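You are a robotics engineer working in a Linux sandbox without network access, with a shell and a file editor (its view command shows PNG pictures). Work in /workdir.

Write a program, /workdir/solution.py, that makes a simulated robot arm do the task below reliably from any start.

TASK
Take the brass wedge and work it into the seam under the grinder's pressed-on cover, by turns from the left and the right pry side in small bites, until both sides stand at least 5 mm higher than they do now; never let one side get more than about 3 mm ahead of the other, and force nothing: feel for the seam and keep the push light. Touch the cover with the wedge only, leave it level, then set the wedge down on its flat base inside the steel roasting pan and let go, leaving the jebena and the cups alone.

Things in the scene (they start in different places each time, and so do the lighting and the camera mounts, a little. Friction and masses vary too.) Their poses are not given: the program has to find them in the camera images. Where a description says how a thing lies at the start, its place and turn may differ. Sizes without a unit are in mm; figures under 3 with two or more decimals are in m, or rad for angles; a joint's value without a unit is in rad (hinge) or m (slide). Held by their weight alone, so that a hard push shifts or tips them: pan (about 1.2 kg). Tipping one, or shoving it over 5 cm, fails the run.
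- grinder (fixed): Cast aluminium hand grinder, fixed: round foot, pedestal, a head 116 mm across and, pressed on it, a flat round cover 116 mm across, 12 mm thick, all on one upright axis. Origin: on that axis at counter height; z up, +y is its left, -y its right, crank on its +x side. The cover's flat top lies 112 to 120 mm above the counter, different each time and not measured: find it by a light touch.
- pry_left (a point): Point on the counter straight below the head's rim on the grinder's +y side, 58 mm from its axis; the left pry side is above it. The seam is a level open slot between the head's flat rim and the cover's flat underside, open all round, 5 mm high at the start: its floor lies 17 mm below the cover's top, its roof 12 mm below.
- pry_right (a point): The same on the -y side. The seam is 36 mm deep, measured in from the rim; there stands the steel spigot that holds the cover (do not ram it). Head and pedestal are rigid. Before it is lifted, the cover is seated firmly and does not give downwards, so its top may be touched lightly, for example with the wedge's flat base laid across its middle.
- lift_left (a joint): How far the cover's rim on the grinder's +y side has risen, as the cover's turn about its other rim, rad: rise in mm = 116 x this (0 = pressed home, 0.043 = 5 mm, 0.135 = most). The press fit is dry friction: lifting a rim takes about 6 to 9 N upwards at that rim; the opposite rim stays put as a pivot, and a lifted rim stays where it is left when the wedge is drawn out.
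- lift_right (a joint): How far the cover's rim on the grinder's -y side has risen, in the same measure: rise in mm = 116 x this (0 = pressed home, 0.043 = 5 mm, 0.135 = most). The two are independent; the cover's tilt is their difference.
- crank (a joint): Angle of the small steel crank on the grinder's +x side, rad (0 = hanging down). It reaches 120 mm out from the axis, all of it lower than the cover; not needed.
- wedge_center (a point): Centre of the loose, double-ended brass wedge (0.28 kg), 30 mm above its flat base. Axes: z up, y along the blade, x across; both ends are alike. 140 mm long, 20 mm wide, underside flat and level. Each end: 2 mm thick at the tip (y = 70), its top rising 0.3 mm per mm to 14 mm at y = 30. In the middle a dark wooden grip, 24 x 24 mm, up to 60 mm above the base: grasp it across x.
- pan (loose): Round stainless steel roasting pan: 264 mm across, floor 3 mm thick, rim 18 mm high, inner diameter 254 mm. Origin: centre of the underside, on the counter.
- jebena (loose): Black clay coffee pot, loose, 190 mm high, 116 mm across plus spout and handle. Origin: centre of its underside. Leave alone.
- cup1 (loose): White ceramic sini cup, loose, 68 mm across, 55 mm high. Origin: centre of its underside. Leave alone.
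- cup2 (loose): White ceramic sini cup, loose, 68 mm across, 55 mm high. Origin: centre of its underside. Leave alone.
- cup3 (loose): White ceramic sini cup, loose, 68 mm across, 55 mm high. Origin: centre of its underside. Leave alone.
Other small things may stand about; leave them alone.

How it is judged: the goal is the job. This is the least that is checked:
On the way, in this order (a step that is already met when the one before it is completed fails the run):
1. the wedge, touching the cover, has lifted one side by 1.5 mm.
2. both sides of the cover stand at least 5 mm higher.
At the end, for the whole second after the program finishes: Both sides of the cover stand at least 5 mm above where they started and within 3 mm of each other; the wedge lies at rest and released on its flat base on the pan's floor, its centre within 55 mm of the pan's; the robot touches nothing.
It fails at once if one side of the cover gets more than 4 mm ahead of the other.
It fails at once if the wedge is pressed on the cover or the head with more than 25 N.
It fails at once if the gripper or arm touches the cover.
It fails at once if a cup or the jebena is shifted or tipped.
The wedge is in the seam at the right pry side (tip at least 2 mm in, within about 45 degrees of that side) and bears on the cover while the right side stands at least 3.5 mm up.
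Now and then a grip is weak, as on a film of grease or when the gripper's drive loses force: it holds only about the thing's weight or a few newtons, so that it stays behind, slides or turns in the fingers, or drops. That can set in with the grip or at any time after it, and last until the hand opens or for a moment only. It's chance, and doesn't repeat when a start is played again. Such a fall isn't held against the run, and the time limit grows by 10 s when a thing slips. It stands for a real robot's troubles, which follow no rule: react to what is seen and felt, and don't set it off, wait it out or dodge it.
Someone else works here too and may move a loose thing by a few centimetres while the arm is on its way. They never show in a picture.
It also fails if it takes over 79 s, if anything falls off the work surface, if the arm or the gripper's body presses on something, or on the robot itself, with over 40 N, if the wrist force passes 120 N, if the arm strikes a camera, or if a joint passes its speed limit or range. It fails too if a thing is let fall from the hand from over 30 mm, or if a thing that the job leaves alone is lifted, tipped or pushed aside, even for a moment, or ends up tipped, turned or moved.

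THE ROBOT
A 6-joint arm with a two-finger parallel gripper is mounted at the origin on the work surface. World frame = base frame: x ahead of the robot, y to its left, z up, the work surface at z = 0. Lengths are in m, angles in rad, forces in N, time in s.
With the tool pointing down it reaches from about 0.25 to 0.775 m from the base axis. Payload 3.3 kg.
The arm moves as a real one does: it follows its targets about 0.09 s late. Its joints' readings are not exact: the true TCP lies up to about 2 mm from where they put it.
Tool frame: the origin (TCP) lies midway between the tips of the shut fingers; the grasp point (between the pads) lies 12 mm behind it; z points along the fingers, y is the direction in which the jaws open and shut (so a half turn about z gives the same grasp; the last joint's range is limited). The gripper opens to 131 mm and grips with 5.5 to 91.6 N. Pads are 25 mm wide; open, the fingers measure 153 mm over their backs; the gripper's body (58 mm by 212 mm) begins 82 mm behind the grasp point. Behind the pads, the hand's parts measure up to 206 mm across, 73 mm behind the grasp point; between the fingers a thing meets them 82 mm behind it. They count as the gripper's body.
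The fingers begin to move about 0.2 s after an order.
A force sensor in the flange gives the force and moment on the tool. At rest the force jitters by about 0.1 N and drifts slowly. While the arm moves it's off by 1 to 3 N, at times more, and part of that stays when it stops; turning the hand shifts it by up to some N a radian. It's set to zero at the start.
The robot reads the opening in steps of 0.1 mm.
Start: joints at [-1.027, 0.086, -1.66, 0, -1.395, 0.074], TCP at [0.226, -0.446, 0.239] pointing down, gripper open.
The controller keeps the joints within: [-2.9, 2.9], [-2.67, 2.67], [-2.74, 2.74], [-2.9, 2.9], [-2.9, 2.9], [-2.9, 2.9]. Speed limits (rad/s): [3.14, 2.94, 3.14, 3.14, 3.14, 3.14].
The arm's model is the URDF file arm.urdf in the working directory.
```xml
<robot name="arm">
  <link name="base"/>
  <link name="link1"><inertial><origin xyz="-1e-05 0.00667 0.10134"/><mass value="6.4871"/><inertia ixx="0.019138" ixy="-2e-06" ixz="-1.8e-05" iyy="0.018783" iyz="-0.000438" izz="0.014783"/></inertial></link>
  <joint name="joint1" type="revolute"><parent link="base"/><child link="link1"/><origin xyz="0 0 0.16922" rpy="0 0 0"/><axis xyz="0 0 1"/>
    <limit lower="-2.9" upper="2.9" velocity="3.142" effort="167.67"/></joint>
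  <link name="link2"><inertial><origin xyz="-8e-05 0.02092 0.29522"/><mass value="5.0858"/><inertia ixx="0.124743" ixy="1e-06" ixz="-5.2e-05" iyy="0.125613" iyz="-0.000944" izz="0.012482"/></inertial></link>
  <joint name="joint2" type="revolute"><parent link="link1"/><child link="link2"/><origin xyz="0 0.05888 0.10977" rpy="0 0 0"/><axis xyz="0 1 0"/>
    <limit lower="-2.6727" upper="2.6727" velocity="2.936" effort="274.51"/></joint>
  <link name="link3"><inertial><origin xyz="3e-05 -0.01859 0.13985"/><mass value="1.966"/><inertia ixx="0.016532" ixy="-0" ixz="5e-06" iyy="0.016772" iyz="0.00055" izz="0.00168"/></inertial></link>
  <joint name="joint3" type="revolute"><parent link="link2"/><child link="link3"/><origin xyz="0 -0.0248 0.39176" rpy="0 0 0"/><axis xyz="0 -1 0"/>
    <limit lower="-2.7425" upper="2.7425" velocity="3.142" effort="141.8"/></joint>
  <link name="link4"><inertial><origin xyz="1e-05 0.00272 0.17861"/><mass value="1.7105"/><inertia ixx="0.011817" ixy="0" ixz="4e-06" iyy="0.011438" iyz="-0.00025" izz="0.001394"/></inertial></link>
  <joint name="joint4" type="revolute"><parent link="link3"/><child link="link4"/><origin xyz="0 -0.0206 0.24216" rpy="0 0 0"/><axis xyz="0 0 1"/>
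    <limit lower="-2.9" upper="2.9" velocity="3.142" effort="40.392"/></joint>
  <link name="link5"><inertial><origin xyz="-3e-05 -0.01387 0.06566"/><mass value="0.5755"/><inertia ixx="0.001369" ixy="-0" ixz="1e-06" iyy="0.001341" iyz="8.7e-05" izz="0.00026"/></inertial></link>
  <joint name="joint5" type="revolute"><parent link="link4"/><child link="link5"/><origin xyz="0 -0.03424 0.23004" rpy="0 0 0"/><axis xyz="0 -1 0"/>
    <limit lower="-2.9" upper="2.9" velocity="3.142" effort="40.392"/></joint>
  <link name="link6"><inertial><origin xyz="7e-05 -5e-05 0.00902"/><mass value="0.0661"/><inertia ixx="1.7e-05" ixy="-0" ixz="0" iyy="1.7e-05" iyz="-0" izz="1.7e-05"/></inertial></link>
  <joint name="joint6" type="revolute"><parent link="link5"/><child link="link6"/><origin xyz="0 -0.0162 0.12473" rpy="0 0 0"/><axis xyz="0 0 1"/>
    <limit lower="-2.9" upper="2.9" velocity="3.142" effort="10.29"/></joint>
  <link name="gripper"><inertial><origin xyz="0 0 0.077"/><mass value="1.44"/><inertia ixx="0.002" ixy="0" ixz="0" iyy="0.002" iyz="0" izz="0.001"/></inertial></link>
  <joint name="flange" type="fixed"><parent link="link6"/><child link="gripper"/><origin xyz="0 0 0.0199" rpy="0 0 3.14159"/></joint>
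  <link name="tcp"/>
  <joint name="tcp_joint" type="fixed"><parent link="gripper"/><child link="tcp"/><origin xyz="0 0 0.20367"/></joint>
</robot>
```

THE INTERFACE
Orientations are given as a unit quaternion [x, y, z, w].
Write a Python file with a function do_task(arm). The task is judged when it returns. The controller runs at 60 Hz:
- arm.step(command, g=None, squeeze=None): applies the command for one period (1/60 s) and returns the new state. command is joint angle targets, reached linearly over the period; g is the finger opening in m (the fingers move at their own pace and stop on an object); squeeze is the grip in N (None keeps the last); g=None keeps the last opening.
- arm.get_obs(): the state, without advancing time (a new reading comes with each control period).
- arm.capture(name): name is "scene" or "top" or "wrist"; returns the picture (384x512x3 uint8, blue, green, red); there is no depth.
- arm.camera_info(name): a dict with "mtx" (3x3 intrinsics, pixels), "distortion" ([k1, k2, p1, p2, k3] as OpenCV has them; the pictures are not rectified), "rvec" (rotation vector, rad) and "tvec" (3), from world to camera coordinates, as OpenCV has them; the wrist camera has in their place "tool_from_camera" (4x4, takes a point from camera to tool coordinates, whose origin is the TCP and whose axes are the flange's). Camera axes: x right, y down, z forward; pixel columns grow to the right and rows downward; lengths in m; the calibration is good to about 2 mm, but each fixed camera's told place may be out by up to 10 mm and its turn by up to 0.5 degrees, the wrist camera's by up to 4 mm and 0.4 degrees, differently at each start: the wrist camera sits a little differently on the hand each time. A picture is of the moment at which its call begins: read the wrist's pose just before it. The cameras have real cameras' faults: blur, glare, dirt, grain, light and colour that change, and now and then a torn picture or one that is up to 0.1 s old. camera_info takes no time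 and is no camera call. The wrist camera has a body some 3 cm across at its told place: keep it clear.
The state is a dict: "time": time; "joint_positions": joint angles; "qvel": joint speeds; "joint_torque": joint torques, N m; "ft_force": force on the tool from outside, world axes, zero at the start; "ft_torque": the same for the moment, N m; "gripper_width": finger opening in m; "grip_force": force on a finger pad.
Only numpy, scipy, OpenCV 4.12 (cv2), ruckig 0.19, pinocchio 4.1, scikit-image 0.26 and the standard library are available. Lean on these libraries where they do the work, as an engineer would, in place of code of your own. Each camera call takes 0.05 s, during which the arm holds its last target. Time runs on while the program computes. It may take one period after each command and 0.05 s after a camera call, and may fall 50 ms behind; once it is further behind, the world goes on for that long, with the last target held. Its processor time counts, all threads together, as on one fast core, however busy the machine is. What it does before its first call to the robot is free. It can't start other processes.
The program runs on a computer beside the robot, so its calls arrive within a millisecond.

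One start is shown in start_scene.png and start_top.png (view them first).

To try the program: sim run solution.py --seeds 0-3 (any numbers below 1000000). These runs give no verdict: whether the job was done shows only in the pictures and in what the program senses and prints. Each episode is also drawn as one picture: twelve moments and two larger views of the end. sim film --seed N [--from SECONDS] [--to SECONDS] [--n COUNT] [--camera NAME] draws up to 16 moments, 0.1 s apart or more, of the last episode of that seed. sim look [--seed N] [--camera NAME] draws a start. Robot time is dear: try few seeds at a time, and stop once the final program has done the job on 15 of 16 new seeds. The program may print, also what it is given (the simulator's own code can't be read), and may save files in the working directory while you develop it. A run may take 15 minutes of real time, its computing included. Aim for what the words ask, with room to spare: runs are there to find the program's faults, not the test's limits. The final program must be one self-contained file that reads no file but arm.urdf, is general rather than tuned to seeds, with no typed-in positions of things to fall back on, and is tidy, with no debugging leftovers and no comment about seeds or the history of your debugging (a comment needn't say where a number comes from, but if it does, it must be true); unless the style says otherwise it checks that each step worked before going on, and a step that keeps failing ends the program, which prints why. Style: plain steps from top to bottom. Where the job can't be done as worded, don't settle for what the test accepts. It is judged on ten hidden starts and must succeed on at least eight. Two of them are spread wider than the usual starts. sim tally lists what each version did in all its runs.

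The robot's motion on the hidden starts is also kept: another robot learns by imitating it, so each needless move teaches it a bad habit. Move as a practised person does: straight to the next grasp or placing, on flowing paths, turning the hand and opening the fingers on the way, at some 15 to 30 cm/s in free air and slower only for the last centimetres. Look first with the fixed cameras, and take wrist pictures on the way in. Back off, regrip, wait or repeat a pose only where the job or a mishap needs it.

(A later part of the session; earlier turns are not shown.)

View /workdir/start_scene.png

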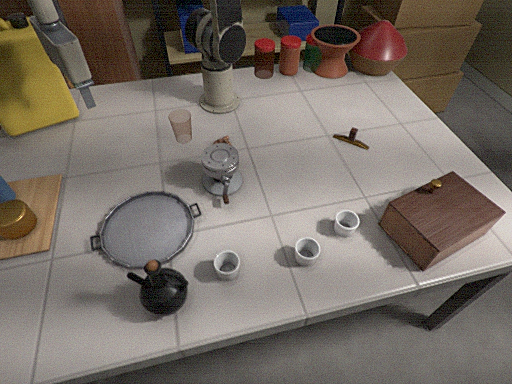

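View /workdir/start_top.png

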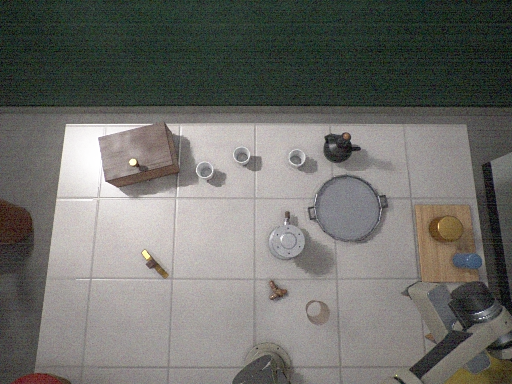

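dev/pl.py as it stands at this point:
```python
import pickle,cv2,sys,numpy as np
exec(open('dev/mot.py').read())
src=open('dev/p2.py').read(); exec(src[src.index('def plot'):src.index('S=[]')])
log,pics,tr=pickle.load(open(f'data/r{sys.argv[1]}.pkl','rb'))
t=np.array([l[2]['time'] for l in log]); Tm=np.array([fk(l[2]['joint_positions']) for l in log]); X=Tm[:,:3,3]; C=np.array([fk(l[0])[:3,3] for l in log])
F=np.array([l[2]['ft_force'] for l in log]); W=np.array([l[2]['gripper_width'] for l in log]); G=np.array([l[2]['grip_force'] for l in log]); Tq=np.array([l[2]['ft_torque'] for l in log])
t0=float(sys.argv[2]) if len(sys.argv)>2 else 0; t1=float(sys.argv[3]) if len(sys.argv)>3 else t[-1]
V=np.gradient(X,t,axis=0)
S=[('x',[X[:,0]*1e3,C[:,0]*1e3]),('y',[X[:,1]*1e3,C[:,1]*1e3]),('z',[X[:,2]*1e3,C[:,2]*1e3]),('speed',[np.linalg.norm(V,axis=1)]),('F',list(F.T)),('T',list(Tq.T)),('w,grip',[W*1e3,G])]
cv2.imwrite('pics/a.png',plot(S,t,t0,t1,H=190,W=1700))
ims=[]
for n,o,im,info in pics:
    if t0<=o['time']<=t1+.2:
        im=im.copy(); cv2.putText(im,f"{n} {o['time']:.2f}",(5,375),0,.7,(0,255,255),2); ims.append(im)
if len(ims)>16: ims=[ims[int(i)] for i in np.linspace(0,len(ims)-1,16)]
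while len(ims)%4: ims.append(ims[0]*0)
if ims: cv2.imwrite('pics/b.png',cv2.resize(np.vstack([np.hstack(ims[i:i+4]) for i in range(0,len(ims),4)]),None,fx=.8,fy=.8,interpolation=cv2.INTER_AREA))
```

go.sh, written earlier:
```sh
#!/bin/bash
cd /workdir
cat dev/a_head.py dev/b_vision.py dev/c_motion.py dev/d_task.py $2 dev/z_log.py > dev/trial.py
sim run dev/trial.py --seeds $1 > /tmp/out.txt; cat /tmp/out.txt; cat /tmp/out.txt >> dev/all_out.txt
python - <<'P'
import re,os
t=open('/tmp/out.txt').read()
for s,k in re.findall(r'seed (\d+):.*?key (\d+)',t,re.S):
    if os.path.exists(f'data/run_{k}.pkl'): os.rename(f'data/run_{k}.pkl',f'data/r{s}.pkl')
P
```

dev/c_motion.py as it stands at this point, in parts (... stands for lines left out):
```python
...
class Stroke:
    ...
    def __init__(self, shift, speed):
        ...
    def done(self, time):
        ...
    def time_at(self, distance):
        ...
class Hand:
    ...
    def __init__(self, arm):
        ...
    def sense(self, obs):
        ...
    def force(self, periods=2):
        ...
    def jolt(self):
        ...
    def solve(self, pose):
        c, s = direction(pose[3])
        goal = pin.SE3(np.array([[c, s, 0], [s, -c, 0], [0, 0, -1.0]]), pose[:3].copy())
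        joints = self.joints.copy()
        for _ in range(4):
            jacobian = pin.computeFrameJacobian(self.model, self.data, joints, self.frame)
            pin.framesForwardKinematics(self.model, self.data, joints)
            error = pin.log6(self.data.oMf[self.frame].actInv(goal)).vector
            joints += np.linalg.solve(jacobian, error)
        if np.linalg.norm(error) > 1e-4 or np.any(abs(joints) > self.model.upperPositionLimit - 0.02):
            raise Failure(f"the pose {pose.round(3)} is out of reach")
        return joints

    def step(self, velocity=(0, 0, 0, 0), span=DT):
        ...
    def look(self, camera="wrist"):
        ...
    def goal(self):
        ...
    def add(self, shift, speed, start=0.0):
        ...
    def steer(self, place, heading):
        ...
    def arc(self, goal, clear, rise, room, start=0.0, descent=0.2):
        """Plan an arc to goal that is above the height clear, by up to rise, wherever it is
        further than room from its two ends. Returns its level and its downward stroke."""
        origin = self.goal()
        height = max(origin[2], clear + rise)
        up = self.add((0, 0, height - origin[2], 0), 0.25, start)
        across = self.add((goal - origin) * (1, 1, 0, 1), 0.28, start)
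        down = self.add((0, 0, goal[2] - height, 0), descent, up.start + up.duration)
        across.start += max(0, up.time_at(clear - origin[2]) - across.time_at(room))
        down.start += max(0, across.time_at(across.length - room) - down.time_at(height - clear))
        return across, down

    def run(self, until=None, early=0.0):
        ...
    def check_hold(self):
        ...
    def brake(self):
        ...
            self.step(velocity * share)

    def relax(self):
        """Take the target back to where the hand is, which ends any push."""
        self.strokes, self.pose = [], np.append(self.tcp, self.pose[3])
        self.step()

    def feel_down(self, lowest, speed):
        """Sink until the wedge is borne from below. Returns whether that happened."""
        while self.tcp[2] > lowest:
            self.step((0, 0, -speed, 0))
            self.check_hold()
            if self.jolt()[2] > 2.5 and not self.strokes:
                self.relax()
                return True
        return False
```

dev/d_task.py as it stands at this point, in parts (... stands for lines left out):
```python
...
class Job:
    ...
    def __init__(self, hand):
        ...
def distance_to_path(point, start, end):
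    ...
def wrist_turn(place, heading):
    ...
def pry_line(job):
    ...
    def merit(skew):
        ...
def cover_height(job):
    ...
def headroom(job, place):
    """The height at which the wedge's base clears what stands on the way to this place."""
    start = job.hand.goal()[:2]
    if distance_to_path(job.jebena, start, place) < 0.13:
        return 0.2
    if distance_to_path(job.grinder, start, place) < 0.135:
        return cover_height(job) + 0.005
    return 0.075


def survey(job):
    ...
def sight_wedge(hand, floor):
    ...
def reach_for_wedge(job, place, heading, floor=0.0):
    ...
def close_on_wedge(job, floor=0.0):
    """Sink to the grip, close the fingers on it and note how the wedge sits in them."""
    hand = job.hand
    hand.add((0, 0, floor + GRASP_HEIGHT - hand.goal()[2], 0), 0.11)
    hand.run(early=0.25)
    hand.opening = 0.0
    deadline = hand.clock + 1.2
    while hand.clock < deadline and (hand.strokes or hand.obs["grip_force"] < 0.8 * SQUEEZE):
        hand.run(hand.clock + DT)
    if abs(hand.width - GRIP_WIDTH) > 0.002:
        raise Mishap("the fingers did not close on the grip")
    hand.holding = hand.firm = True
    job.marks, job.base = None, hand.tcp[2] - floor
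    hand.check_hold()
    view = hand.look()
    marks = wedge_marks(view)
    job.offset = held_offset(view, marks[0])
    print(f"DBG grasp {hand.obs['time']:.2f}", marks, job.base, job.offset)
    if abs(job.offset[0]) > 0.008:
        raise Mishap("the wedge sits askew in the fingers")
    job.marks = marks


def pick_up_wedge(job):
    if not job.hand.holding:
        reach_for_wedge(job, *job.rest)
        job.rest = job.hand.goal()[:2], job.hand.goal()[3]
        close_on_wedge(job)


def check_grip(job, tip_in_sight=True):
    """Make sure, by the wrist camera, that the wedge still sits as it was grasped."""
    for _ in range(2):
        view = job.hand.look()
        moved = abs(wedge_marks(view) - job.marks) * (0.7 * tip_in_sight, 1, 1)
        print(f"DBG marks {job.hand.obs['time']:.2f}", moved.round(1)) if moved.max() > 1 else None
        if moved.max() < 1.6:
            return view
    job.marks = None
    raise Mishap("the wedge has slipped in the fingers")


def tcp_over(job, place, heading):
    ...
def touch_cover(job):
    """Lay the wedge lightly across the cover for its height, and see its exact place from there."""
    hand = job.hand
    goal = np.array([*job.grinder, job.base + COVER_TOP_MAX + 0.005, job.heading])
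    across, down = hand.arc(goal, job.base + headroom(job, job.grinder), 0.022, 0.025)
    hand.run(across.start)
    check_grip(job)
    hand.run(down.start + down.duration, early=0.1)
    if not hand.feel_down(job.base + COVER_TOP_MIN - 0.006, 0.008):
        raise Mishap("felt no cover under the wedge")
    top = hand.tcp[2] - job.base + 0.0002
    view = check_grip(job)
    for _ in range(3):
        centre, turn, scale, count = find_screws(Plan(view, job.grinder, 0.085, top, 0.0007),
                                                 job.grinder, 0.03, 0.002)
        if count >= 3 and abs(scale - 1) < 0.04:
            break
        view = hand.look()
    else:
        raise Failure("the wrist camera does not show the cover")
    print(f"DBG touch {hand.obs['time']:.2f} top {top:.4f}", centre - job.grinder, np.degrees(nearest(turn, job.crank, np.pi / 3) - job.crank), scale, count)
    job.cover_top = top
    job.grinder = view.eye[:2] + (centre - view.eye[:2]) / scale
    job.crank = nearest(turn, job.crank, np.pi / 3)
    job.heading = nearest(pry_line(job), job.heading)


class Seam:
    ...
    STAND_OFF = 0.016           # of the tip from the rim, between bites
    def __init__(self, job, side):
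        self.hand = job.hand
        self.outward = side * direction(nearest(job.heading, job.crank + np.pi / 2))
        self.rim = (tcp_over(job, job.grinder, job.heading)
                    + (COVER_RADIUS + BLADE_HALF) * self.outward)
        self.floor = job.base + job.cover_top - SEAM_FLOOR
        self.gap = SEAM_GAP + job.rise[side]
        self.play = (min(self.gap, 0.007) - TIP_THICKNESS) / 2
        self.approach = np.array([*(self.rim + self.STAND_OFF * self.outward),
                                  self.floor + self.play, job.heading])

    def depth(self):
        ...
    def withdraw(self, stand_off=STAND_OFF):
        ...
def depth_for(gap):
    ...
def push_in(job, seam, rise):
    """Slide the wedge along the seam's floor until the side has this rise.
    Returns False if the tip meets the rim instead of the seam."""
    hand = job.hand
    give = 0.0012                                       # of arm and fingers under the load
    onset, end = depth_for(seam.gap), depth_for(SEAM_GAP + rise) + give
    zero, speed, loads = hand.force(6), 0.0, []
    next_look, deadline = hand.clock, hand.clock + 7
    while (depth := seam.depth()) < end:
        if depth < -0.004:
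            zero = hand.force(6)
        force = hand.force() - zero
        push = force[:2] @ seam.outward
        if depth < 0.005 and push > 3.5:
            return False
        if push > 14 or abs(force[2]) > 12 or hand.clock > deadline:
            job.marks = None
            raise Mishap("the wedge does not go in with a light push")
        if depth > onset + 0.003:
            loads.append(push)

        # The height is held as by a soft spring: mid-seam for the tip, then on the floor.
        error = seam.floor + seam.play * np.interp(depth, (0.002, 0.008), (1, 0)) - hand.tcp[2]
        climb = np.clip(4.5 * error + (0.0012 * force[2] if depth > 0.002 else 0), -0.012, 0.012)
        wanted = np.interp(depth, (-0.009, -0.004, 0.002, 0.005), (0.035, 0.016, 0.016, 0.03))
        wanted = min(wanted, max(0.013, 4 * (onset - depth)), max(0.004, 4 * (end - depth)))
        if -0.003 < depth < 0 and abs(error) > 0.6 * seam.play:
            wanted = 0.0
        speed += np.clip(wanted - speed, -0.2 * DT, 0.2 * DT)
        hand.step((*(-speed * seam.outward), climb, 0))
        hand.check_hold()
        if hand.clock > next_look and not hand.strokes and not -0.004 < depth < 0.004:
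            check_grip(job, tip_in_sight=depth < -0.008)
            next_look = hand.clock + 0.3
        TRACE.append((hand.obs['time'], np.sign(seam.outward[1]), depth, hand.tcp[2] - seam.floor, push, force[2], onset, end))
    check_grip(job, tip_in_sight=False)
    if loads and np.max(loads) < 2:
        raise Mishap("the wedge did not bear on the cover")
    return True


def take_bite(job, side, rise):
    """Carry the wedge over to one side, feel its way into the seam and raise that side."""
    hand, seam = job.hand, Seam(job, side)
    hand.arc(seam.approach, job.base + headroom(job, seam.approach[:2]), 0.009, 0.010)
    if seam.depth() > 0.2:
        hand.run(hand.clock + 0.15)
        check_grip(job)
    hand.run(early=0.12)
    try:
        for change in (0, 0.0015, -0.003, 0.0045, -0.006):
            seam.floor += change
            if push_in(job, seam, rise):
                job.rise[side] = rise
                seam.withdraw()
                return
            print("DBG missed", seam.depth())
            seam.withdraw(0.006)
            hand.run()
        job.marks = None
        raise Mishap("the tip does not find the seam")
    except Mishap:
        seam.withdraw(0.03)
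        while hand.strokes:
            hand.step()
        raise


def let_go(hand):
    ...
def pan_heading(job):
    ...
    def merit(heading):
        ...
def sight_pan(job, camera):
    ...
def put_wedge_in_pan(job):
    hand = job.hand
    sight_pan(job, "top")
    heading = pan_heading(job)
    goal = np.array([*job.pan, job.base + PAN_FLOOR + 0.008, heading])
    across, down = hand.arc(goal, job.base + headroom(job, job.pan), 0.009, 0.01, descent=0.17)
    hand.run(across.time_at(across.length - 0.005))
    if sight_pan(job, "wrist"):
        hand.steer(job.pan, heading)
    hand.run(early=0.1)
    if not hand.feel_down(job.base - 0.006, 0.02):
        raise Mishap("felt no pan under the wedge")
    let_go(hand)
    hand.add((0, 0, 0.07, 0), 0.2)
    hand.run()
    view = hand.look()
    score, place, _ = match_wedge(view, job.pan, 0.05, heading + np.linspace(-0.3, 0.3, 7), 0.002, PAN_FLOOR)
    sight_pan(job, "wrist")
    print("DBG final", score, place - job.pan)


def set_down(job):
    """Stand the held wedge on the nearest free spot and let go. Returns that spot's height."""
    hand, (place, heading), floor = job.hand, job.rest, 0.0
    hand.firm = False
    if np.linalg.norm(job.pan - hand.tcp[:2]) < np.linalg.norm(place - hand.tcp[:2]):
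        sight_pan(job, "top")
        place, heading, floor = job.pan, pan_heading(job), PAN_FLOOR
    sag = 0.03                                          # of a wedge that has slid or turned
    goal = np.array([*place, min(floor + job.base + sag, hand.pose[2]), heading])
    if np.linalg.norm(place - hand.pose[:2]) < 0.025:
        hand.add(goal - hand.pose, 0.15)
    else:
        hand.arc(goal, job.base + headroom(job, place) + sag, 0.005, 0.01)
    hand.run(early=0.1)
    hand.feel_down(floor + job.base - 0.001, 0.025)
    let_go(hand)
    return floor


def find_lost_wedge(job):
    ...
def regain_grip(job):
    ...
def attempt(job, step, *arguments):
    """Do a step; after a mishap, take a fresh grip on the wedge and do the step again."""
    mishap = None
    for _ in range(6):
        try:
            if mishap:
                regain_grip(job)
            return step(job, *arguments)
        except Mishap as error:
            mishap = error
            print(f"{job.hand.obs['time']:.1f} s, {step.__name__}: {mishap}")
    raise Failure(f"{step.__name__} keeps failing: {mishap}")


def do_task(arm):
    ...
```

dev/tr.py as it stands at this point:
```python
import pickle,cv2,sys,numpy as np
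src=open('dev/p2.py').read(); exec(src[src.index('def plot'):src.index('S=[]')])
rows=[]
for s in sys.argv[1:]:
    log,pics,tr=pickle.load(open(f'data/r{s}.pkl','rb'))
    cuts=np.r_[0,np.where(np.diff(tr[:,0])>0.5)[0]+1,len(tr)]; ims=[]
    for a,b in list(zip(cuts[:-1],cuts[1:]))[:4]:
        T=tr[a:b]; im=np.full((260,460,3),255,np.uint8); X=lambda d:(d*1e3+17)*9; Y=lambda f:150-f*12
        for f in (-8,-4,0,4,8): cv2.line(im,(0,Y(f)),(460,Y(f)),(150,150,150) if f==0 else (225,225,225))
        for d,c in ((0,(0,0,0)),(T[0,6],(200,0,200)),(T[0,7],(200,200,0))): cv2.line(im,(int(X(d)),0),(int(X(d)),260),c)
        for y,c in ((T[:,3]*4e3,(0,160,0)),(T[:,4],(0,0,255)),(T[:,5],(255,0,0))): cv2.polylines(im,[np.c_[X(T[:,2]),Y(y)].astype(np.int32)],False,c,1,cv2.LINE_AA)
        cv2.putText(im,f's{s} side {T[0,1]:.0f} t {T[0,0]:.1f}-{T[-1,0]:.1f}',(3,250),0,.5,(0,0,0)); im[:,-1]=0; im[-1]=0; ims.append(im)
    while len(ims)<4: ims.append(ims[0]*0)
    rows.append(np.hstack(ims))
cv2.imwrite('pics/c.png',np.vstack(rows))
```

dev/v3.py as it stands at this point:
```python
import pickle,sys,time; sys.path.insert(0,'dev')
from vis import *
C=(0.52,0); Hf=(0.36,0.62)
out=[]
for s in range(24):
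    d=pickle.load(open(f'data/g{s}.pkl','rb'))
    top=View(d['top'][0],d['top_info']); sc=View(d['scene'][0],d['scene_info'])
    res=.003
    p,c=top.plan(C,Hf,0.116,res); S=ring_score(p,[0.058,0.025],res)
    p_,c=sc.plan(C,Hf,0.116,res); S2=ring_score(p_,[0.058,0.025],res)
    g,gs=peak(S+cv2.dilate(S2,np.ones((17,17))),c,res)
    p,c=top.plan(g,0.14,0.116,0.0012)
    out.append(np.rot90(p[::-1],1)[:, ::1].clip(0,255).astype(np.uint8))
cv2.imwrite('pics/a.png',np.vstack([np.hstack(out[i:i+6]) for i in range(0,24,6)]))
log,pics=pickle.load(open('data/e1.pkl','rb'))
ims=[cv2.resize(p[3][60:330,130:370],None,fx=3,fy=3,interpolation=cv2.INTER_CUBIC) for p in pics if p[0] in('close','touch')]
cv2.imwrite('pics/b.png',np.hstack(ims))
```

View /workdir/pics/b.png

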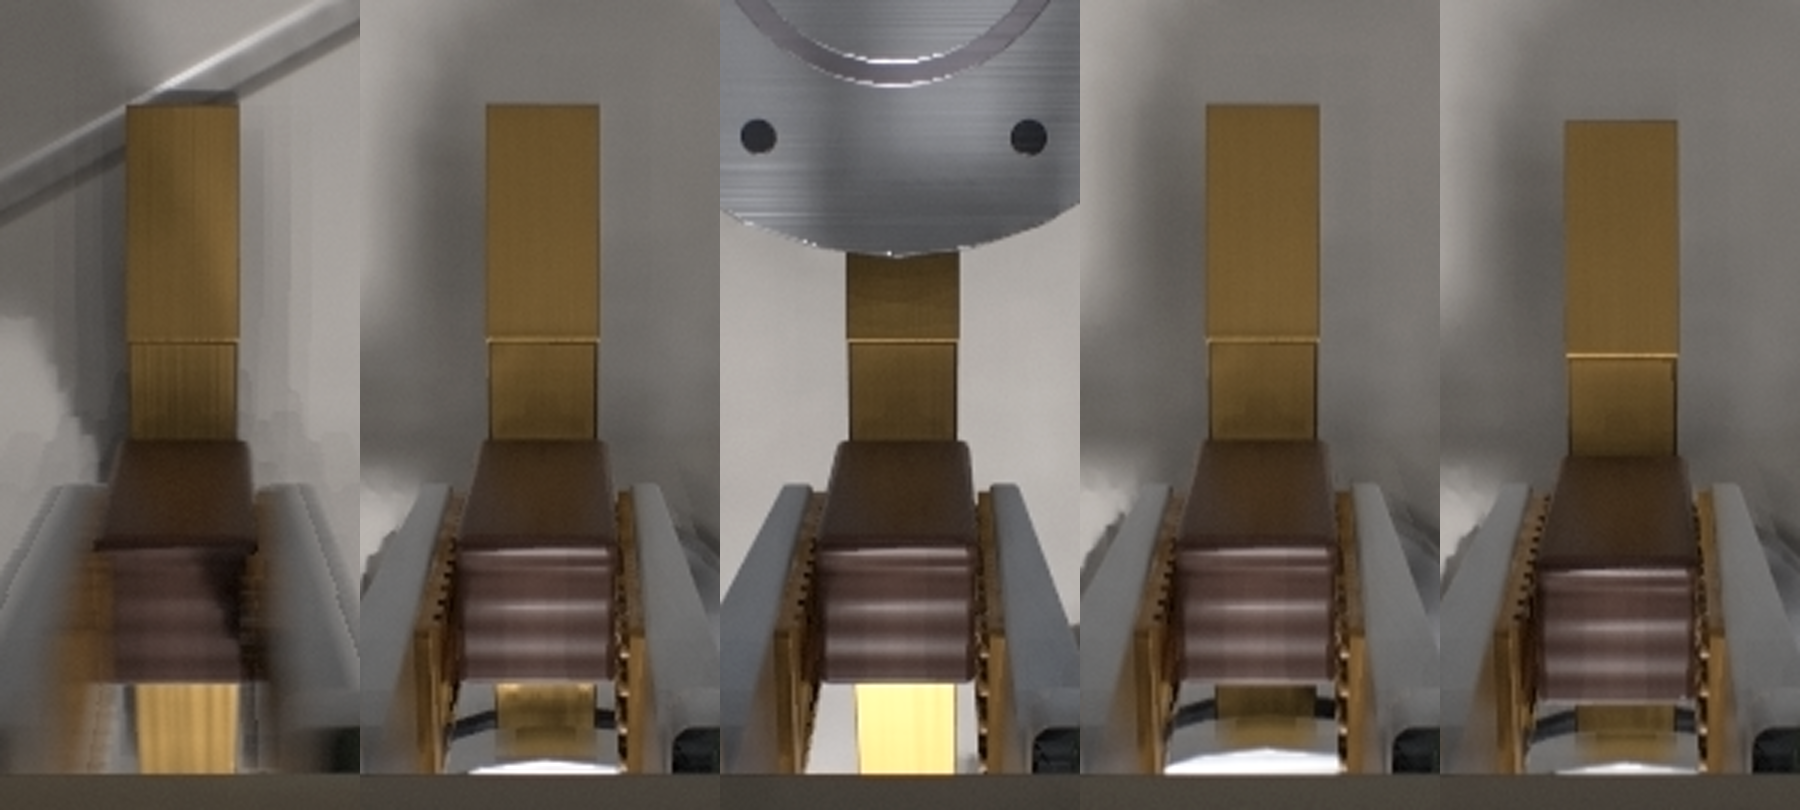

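```bash
cd /workdir; python - <<'E'
s=open('dev/c_motion.py').read()
def sub(a,b,new):
    global s
    i=s.index(a); j=s.index(b,i) if b else len(s); s=s[:i]+new+s[j:]
def rep(a,b):
    global s
    assert a in s,a
    s=s.replace(a,b)
rep("height = max(origin[2], clear + rise)","height = max(origin[2], goal[2], clear + rise)")
sub("    def feel_down",None,'''    def feel_down(self, highest, lowest):
        """Sink until the wedge is borne from below, which should be between these TCP heights.
        Returns whether that happened."""
        while self.tcp[2] > lowest:
            speed = np.interp(self.tcp[2] - highest, (0.004, 0.008), (0.008, 0.018))
            self.step((0, 0, -speed, 0))
            self.check_hold()
            if self.jolt()[2] > 2.5 and self.velocity[2] > -0.02:
                self.relax()
                return True
        return False


''')
open('dev/c_motion.py','w').write(s)
s=open('dev/d_task.py').read()
rep('''    if distance_to_path(job.grinder, start, place) < 0.135:
''','''    knob = job.grinder + 0.1 * direction(job.crank)
    if distance_to_path(job.grinder, start, place) < 0.135 or distance_to_path(knob, start, place) < 0.11:
''')
rep('''    hand.check_hold()
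    view = hand.look()
    marks''','''    hand.run(hand.clock + 0.08)
    view = hand.look()
    marks''')
rep('''def check_grip(job, tip_in_sight=True):
    """Make sure, by the wrist camera, that the wedge still sits as it was grasped."""
''','''def check_grip(job, covered=0):
    """Make sure, by the wrist camera, that the wedge still sits as it was grasped.
    covered is 1 when the end on the camera's side is at the seam, -1 when the other end is."""
''')
rep("(0.7 * tip_in_sight, 1, 1)","(0.7 * (covered != 1), 1, covered != -1)")
rep("hand.feel_down(job.base + COVER_TOP_MIN - 0.006, 0.008)","hand.feel_down(job.base + COVER_TOP_MAX, job.base + COVER_TOP_MIN - 0.006)")
rep("hand.feel_down(job.base - 0.006, 0.02)","hand.feel_down(job.base + PAN_FLOOR, job.base - 0.004)")
rep("job.base + PAN_FLOOR + 0.008","job.base + PAN_FLOOR + 0.006")
rep("hand.feel_down(floor + job.base - 0.001, 0.025)","hand.feel_down(floor + job.base, floor + job.base)")
rep("    sag = 0.03                                          # of a wedge that has slid or turned","    sag = 0.025                                         # of a wedge that has slid or turned")
rep('''        self.floor = job.base''','''        self.end = -np.sign(self.outward @ direction(job.heading))      # of the wedge, that goes in
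        self.floor = job.base''')
rep("self.floor + self.play, job.heading])","self.floor + self.play + 0.0007, job.heading])")
sub("        # The height is held","        wanted = np.interp",'''        # The tip enters at mid-height; inside, a soft spring holds the wedge on the floor.
        above, lifted = seam.play * np.interp(depth, (0.001, 0.007), (1, 0)), above
        error = seam.floor + above - hand.tcp[2]
        if depth > 0.002:
            climb = 4 * error + 0.0011 * force[2] + (above - lifted) / DT / 2
        else:
            climb = 0 if hand.strokes else 1.5 * error
''')
rep("    zero, speed, loads = hand.force(6), 0.0, []","    zero, speed, above, loads = hand.force(6), 0.0, seam.play, []")
rep("hand.step((*(-speed * seam.outward), climb, 0))","hand.step((*(-speed * seam.outward), np.clip(climb, -0.012, 0.012), 0))")
rep("check_grip(job, tip_in_sight=depth < -0.008)","check_grip(job, seam.end)")
rep("check_grip(job, tip_in_sight=False)","check_grip(job, seam.end)")
rep("max(0.013, 4 * (onset - depth)), max(0.004, 4 * (end - depth))","max(0.015, 4 * (onset - depth)), max(0.005, 5 * (end - depth))")
rep('''    if seam.depth() > 0.2:
        hand.run(hand.clock + 0.15)
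        check_grip(job)
''','''    if seam.depth() > 0.2:                      # coming out of the seam on the other side
        hand.run(hand.clock + 0.15)
        check_grip(job, -seam.end)
''')
rep("for _ in range(6):","for _ in range(4):")
open('dev/d_task.py','w').write(s)
E
dev/go.sh 3; python dev/pl.py 3; python dev/tr.py 3
```

View /workdir/pics/a.png

View /workdir/pics/c.png

```text
seed 3: ran (29.75 s, 0.17 s of it while the program computed)
  peaks (forces smoothed over 0.04 s; joint_speed as a share of its limit): {'wrist_N': 11.86, 'joint_speed': 0.43}; upsets: ['wedge was moved 25 mm at 1.1 s']
  printed:
    DBG sight 1.69 z 0.172 score 0.82 [-0.0135  0.0315] 0.05333333333333323
    DBG sight 2.04 z 0.115 score 0.83 [ 0.     -0.0015] 0.0
    DBG grasp 3.09 [ 84.6578 195.9829 277.2063] 0.032983180471797297 [0.0013 0.0003]
    DBG touch 5.76 top 0.1160 [-0.0035  0.0071] 0.550566862210739 0.9938050755779378 4
    DBG pan top 24.93 0.46 [-0.008  0.012]
    DBG pan wrist 26.04 0.46 [ 0.008 -0.004]
    DBG pan wrist 28.29 0.46 [0.004 0.016]
    DBG final 0.8952964544296265 [-0.004 -0.018]
    key 778450 end 28.3417
seed 3 drawn, picture: /workdir/pics/film_32_3.png
1 run
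```

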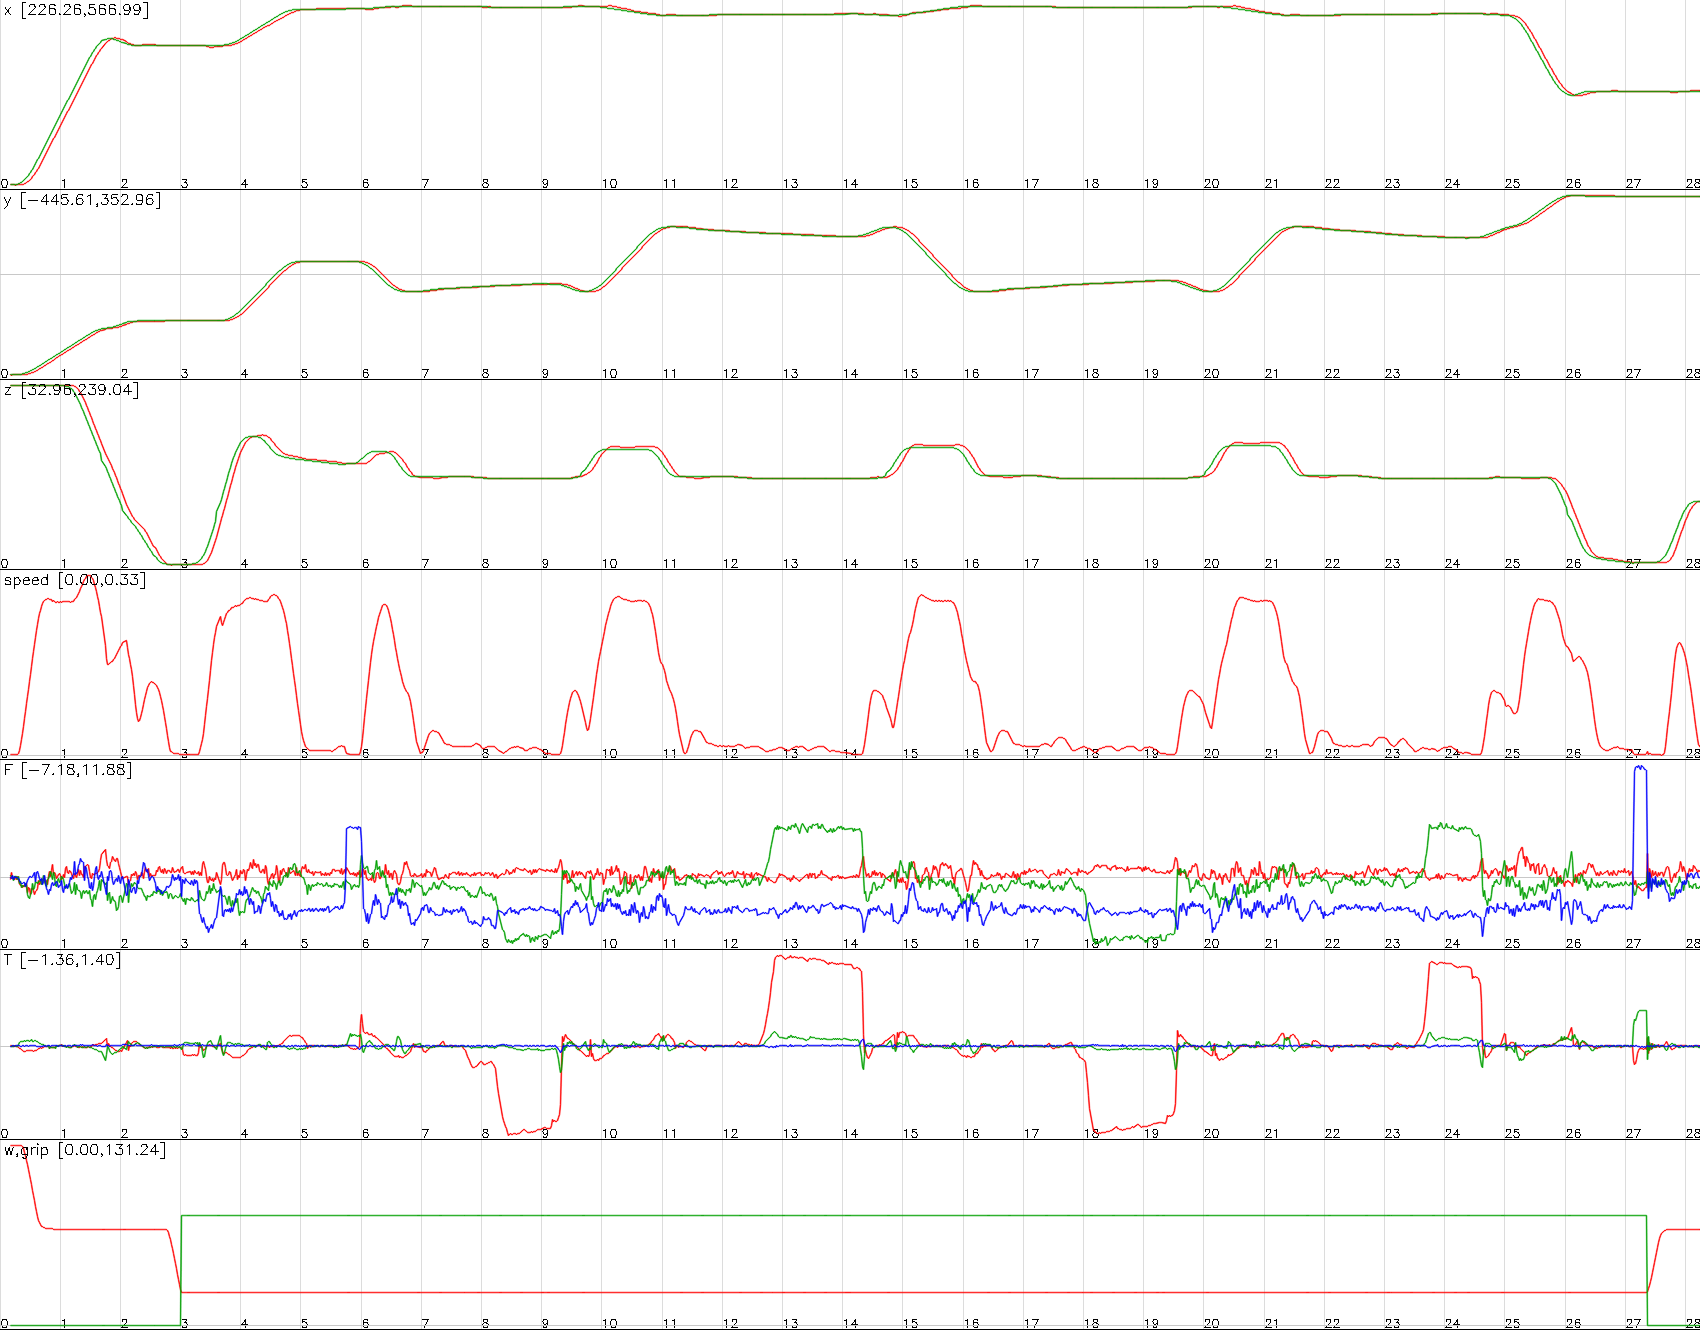

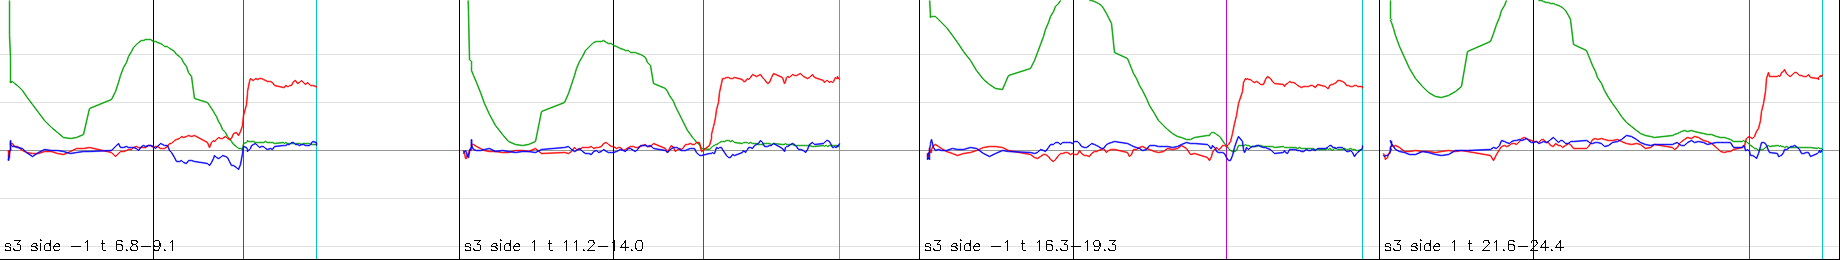

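```bash
cd /workdir; python - <<'E'
s=open('dev/d_task.py').read()
def rep(a,b):
    global s
    assert a in s,a
    s=s.replace(a,b)
rep("self.floor + self.play + 0.0007, job.heading])","self.floor + self.play, job.heading])")
rep("climb = 0 if hand.strokes else 1.5 * error","climb = 1.5 * error if depth > -0.004 else 0")
open('dev/d_task.py','w').write(s)
E
cat > dev/y_measure.py <<'E'

_put = put_wedge_in_pan
def put_wedge_in_pan(job):
    hand = job.hand
    if not hasattr(job, 'measured'):
        job.measured = True
        near = 1 if Seam(job, 1).depth() > Seam(job, -1).depth() and Seam(job, 1).depth() < 0.1 else -1
        near = 1 if Seam(job, 1).depth() < 0.1 else -1
        for side in (near, -near):
            s = Seam(job, side); z0 = job.base + job.cover_top
            hand.arc(np.array([*(s.rim - 0.005 * s.outward), z0 + 0.012, job.heading]), z0 + 0.012, 0.006, 0.003); hand.run()
            for _ in range(10): hand.step()
            while hand.jolt()[2] < 1.5 and hand.tcp[2] > z0: hand.step((0, 0, -0.005, 0))
            print('MEASURED rise side', side, round((hand.tcp[2] - z0 + 0.0001) * 1e3, 2))
            hand.relax()
    _put(job)
E
dev/go.sh 0-2 dev/y_measure.py; python dev/tr.py 0 1 2
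```

View /workdir/pics/c.png

```text
seed 0: ran (36.24 s, 0.09 s of it while the program computed)
  peaks (forces smoothed over 0.04 s; joint_speed as a share of its limit): {'wrist_N': 9.13, 'joint_speed': 0.38}
  printed:
    DBG sight 1.62 z 0.172 score 0.80 [-0.0045  0.0015] -0.026666666666666616
    DBG sight 1.97 z 0.116 score 0.83 [-0.003  -0.0015] 0.0
    DBG grasp 3.02 [ 87.6715 199.2451 280.6338] 0.03282713479137192 [-0.0003  0.0003]
    DBG touch 5.55 top 0.1168 [-0.0068  0.0034] 0.9355557074699619 0.9953686161322961 4
    MEASURED rise side 1 6.04
    MEASURED rise side -1 6.57
    DBG pan top 30.10 0.57 [0. 0.]
    DBG pan wrist 32.22 0.52 [-0.008  0.   ]
    DBG pan wrist 34.80 0.41 [0.004 0.008]
    DBG final 0.7138602137565613 [-0.004 -0.008]
    key 753952 end 34.85
seed 1: ran (40.54 s, 0.17 s of it while the program computed)
  peaks (forces smoothed over 0.04 s; joint_speed as a share of its limit): {'wrist_N': 7.85, 'joint_speed': 0.23}
  printed:
    DBG sight 3.53 z 0.175 score 0.67 [ 0.0045 -0.009 ] 0.07166666666666666
    DBG sight 3.90 z 0.115 score 0.74 [ 0.     -0.0015] 0.0
    DBG grasp 4.95 [ 88.1162 198.7864 281.3418] 0.03283411786399951 [-0.0005 -0.0017]
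    DBG marks 7.42 [0.2 0.8 1.1]
    DBG touch 7.42 top 0.1185 [ 0.0087 -0.0092] 0.8039012326368664 0.9922446592172877 4
    DBG marks 8.58 [0.  0.2 1.1]
    DBG marks 8.93 [0.  0.1 1.2]
    DBG marks 9.77 [0.  0.3 1.1]
    DBG marks 10.12 [0.  0.3 1.2]
    DBG marks 10.82 [0.  0.6 1. ]
    DBG marks 11.48 [0.  0.3 1.1]
    DBG marks 13.12 [0.9 1.  0. ]
    DBG marks 13.47 [1.  1.1 0. ]
    DBG marks 14.10 [1.  1.2 0. ]
    DBG marks 14.45 [0.9 1.2 0. ]
    DBG marks 14.80 [0.4 1.4 0. ]
    DBG marks 15.15 [0.3 1.3 0. ]
    DBG marks 15.50 [0.3 1.1 0. ]
    DBG marks 15.82 [0.6 3.3 0. ]
    DBG marks 15.87 [0.6 3.6 0. ]
    16.8 s, take_bite: the wedge has slipped in the fingers
    DBG pan top 16.80 0.65 [-0.  0.]
    DBG sight 21.03 z 0.036 score 0.78 [ 0.003  -0.0015] 0.0
    DBG grasp 21.70 [ 90.6873 196.3066 281.6302] 0.03322429051320844 [-0.0019 -0.002 ]
    DBG marks 23.68 [0.5 3.3 0. ]
    DBG marks 23.73 [0.5 3.6 0. ]
    24.3 s, take_bite: the wedge has slipped in the fingers
    DBG pan top 24.28 0.65 [0. 0.]
    DBG sight 28.53 z 0.036 score 0.77 [0.0015 0.0015] 0.0
    DBG grasp 29.17 [ 87.9205 194.2757 279.4276] 0.03309459944928794 [-0.0004 -0.002 ]
    DBG marks 31.15 [0.5 2.1 0. ]
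    DBG marks 31.20 [0.4 2.  0. ]
    31.7 s, take_bite: the wedge has slipped in the fingers
    DBG pan top 31.75 0.65 [0. 0.]
    DBG sight 36.00 z 0.036 score 0.79 [0.0015 0.    ] 0.0
    DBG grasp 36.60 [ 88.3436 194.3024 279.4666] 0.033258620092844 [-0.0007 -0.002 ]
    DBG marks 38.58 [0.4 2.9 0. ]
    DBG marks 38.63 [0.3 3.1 0. ]
    39.2 s, take_bite: the wedge has slipped in the fingers
    Stopped: take_bite keeps failing: the wedge has slipped in the fingers
    key 1004710 end 39.1833
seed 2: ran (37.95 s, 0.05 s of it while the program computed)
  peaks (forces smoothed over 0.04 s; joint_speed as a share of its limit): {'wrist_N': 11.69, 'joint_speed': 0.55}; upsets: ['wedge was moved 19 mm at 1.5 s']
  printed:
    DBG sight 1.67 z 0.172 score 0.64 [ 0.0045 -0.003 ] 0.026666666666666616
    DBG sight 2.02 z 0.114 score 0.65 [ 0.     -0.0015] 0.0
    DBG grasp 3.07 [ 86.0298 180.4101 276.8808] 0.03284909703545183 [0.0006 0.0008]
    DBG marks 6.12 [ 0.2 15.3  0.7]
    DBG marks 6.17 [ 0.2 15.2  0.5]
    6.2 s, touch_cover: the wedge has slipped in the fingers
    DBG pan top 6.23 0.62 [0. 0.]
    DBG sight 10.73 z 0.035 score 0.45 [-0.0015 -0.003 ] 0.0
    DBG grasp 11.40 [ 92.0503 199.5392 282.3732] 0.03289133207525091 [-0.0026  0.001 ]
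    DBG touch 14.27 top 0.1136 [-0.0101  0.003 ] 0.5343561531047681 0.9917441584209158 4
    DBG marks 16.60 [0.4 1.7 0. ]
    DBG marks 16.65 [0.4 1.8 0. ]
    17.4 s, take_bite: the wedge has slipped in the fingers
    DBG sight 21.08 z 0.033 score 0.54 [-0.0015  0.    ] 0.0
    DBG grasp 21.68 [ 88.9514 184.5519 281.3004] 0.03194331617554291 [-0.001   0.0008]
    DBG marks 23.22 [ 0.4 14.9  0. ]
    DBG marks 23.27 [ 0.4 15.   0. ]
    23.8 s, take_bite: the wedge has slipped in the fingers
    DBG sight 27.50 z 0.032 score 0.55 [-0.0015  0.    ] 0.0
    DBG grasp 28.10 [ 86.9666 180.7414 278.642 ] 0.032299888608184196 [0.0001 0.001 ]
    DBG marks 29.63 [ 0.4 16.4  0. ]
    DBG marks 29.68 [ 0.4 16.4  0. ]
    30.2 s, take_bite: the wedge has slipped in the fingers
    DBG sight 33.92 z 0.032 score 0.56 [ 0.     -0.0015] 0.0
    DBG grasp 34.53 [ 86.1537 180.5209 278.0808] 0.031912675600739404 [0.0005 0.001 ]
    DBG marks 36.07 [ 0.4 15.6  0. ]
    DBG marks 36.12 [ 0.4 15.7  0. ]
    36.6 s, take_bite: the wedge has slipped in the fingers
    Stopped: take_bite keeps failing: the wedge has slipped in the fingers
    key 621024 end 36.65
seed 0 drawn, picture: /workdir/pics/film_35_0.png
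seed 1 drawn, picture: /workdir/pics/film_35_1.png
seed 2 drawn, picture: /workdir/pics/film_35_2.png
3 run
```

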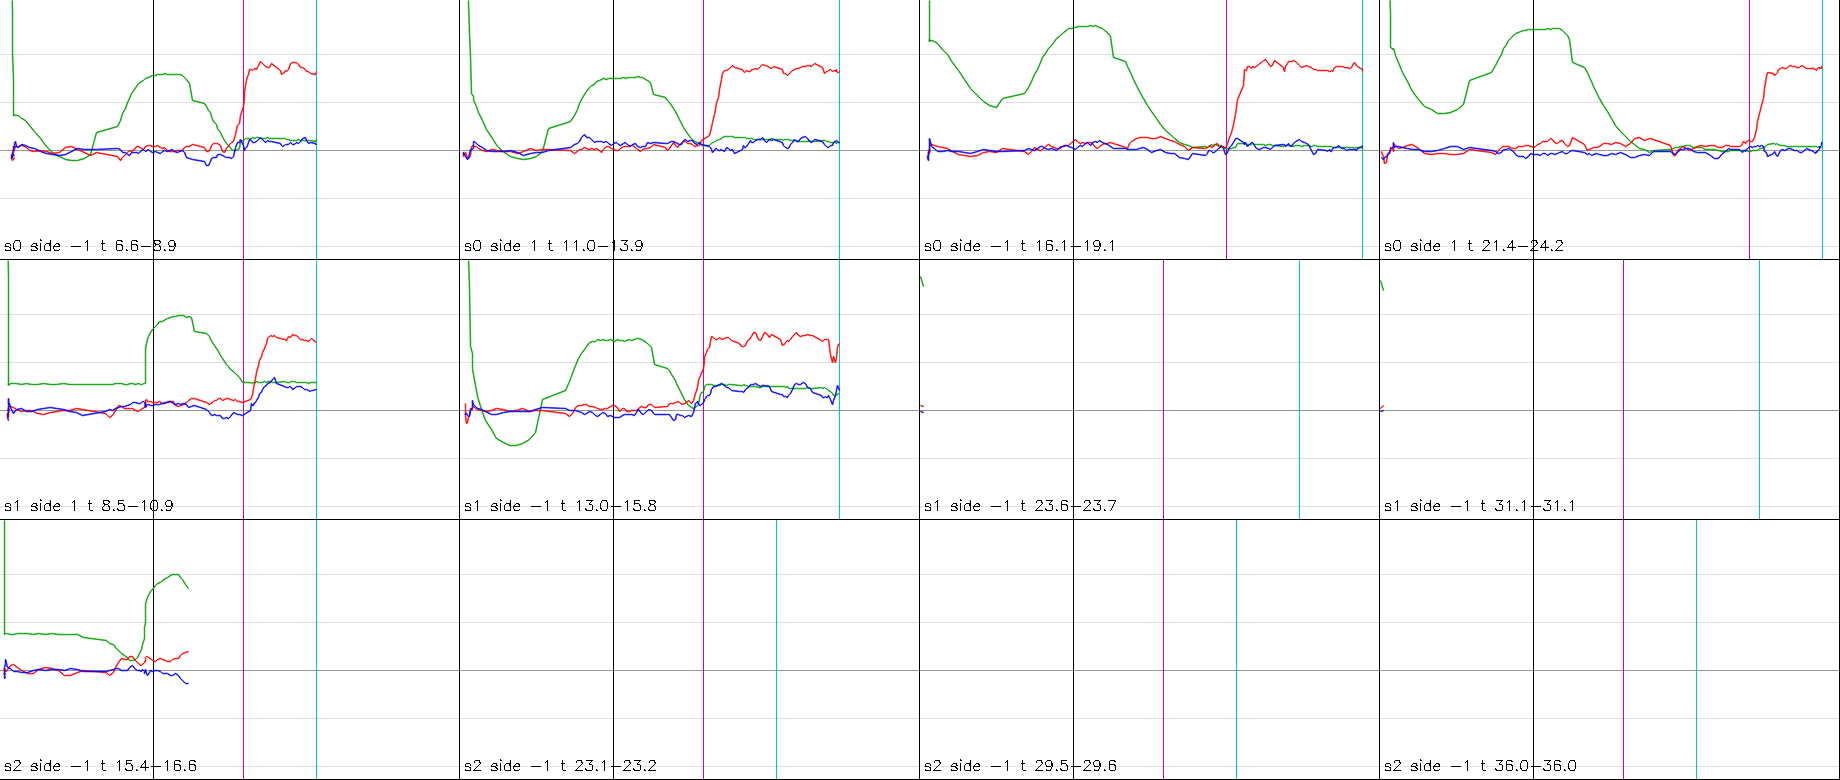

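```bash
cd /workdir; cat > dev/crops.py <<'E'
import pickle,cv2,sys,numpy as np
rows=[]
for arg in sys.argv[1:]:
    s,ts=arg.split(':'); log,pics,tr=pickle.load(open(f'data/r{s}.pkl','rb')); ims=[]
    for T in map(float,ts.split(',')):
        n,o,im,info=min([p for p in pics if p[0]=='wrist'],key=lambda p:abs(p[1]['time']+.05-T))
        c=cv2.resize(im[60:315,190:280],None,fx=2.6,fy=2.6,interpolation=cv2.INTER_CUBIC); cv2.putText(c,f"{s} {o['time']:.1f}",(3,14),0,.5,(0,255,255)); ims.append(c)
    while len(ims)<8: ims.append(ims[0]*0)
    rows.append(np.hstack(ims))
cv2.imwrite('pics/b.png',np.vstack(rows))
E
python dev/crops.py 1:4.95,5.5,7.42,10.1,15.82,21.7,23.68,29.17 2:3.07,3.7,6.12,11.4,14.27,16.6,21.68,23.22
```

View /workdir/pics/b.png

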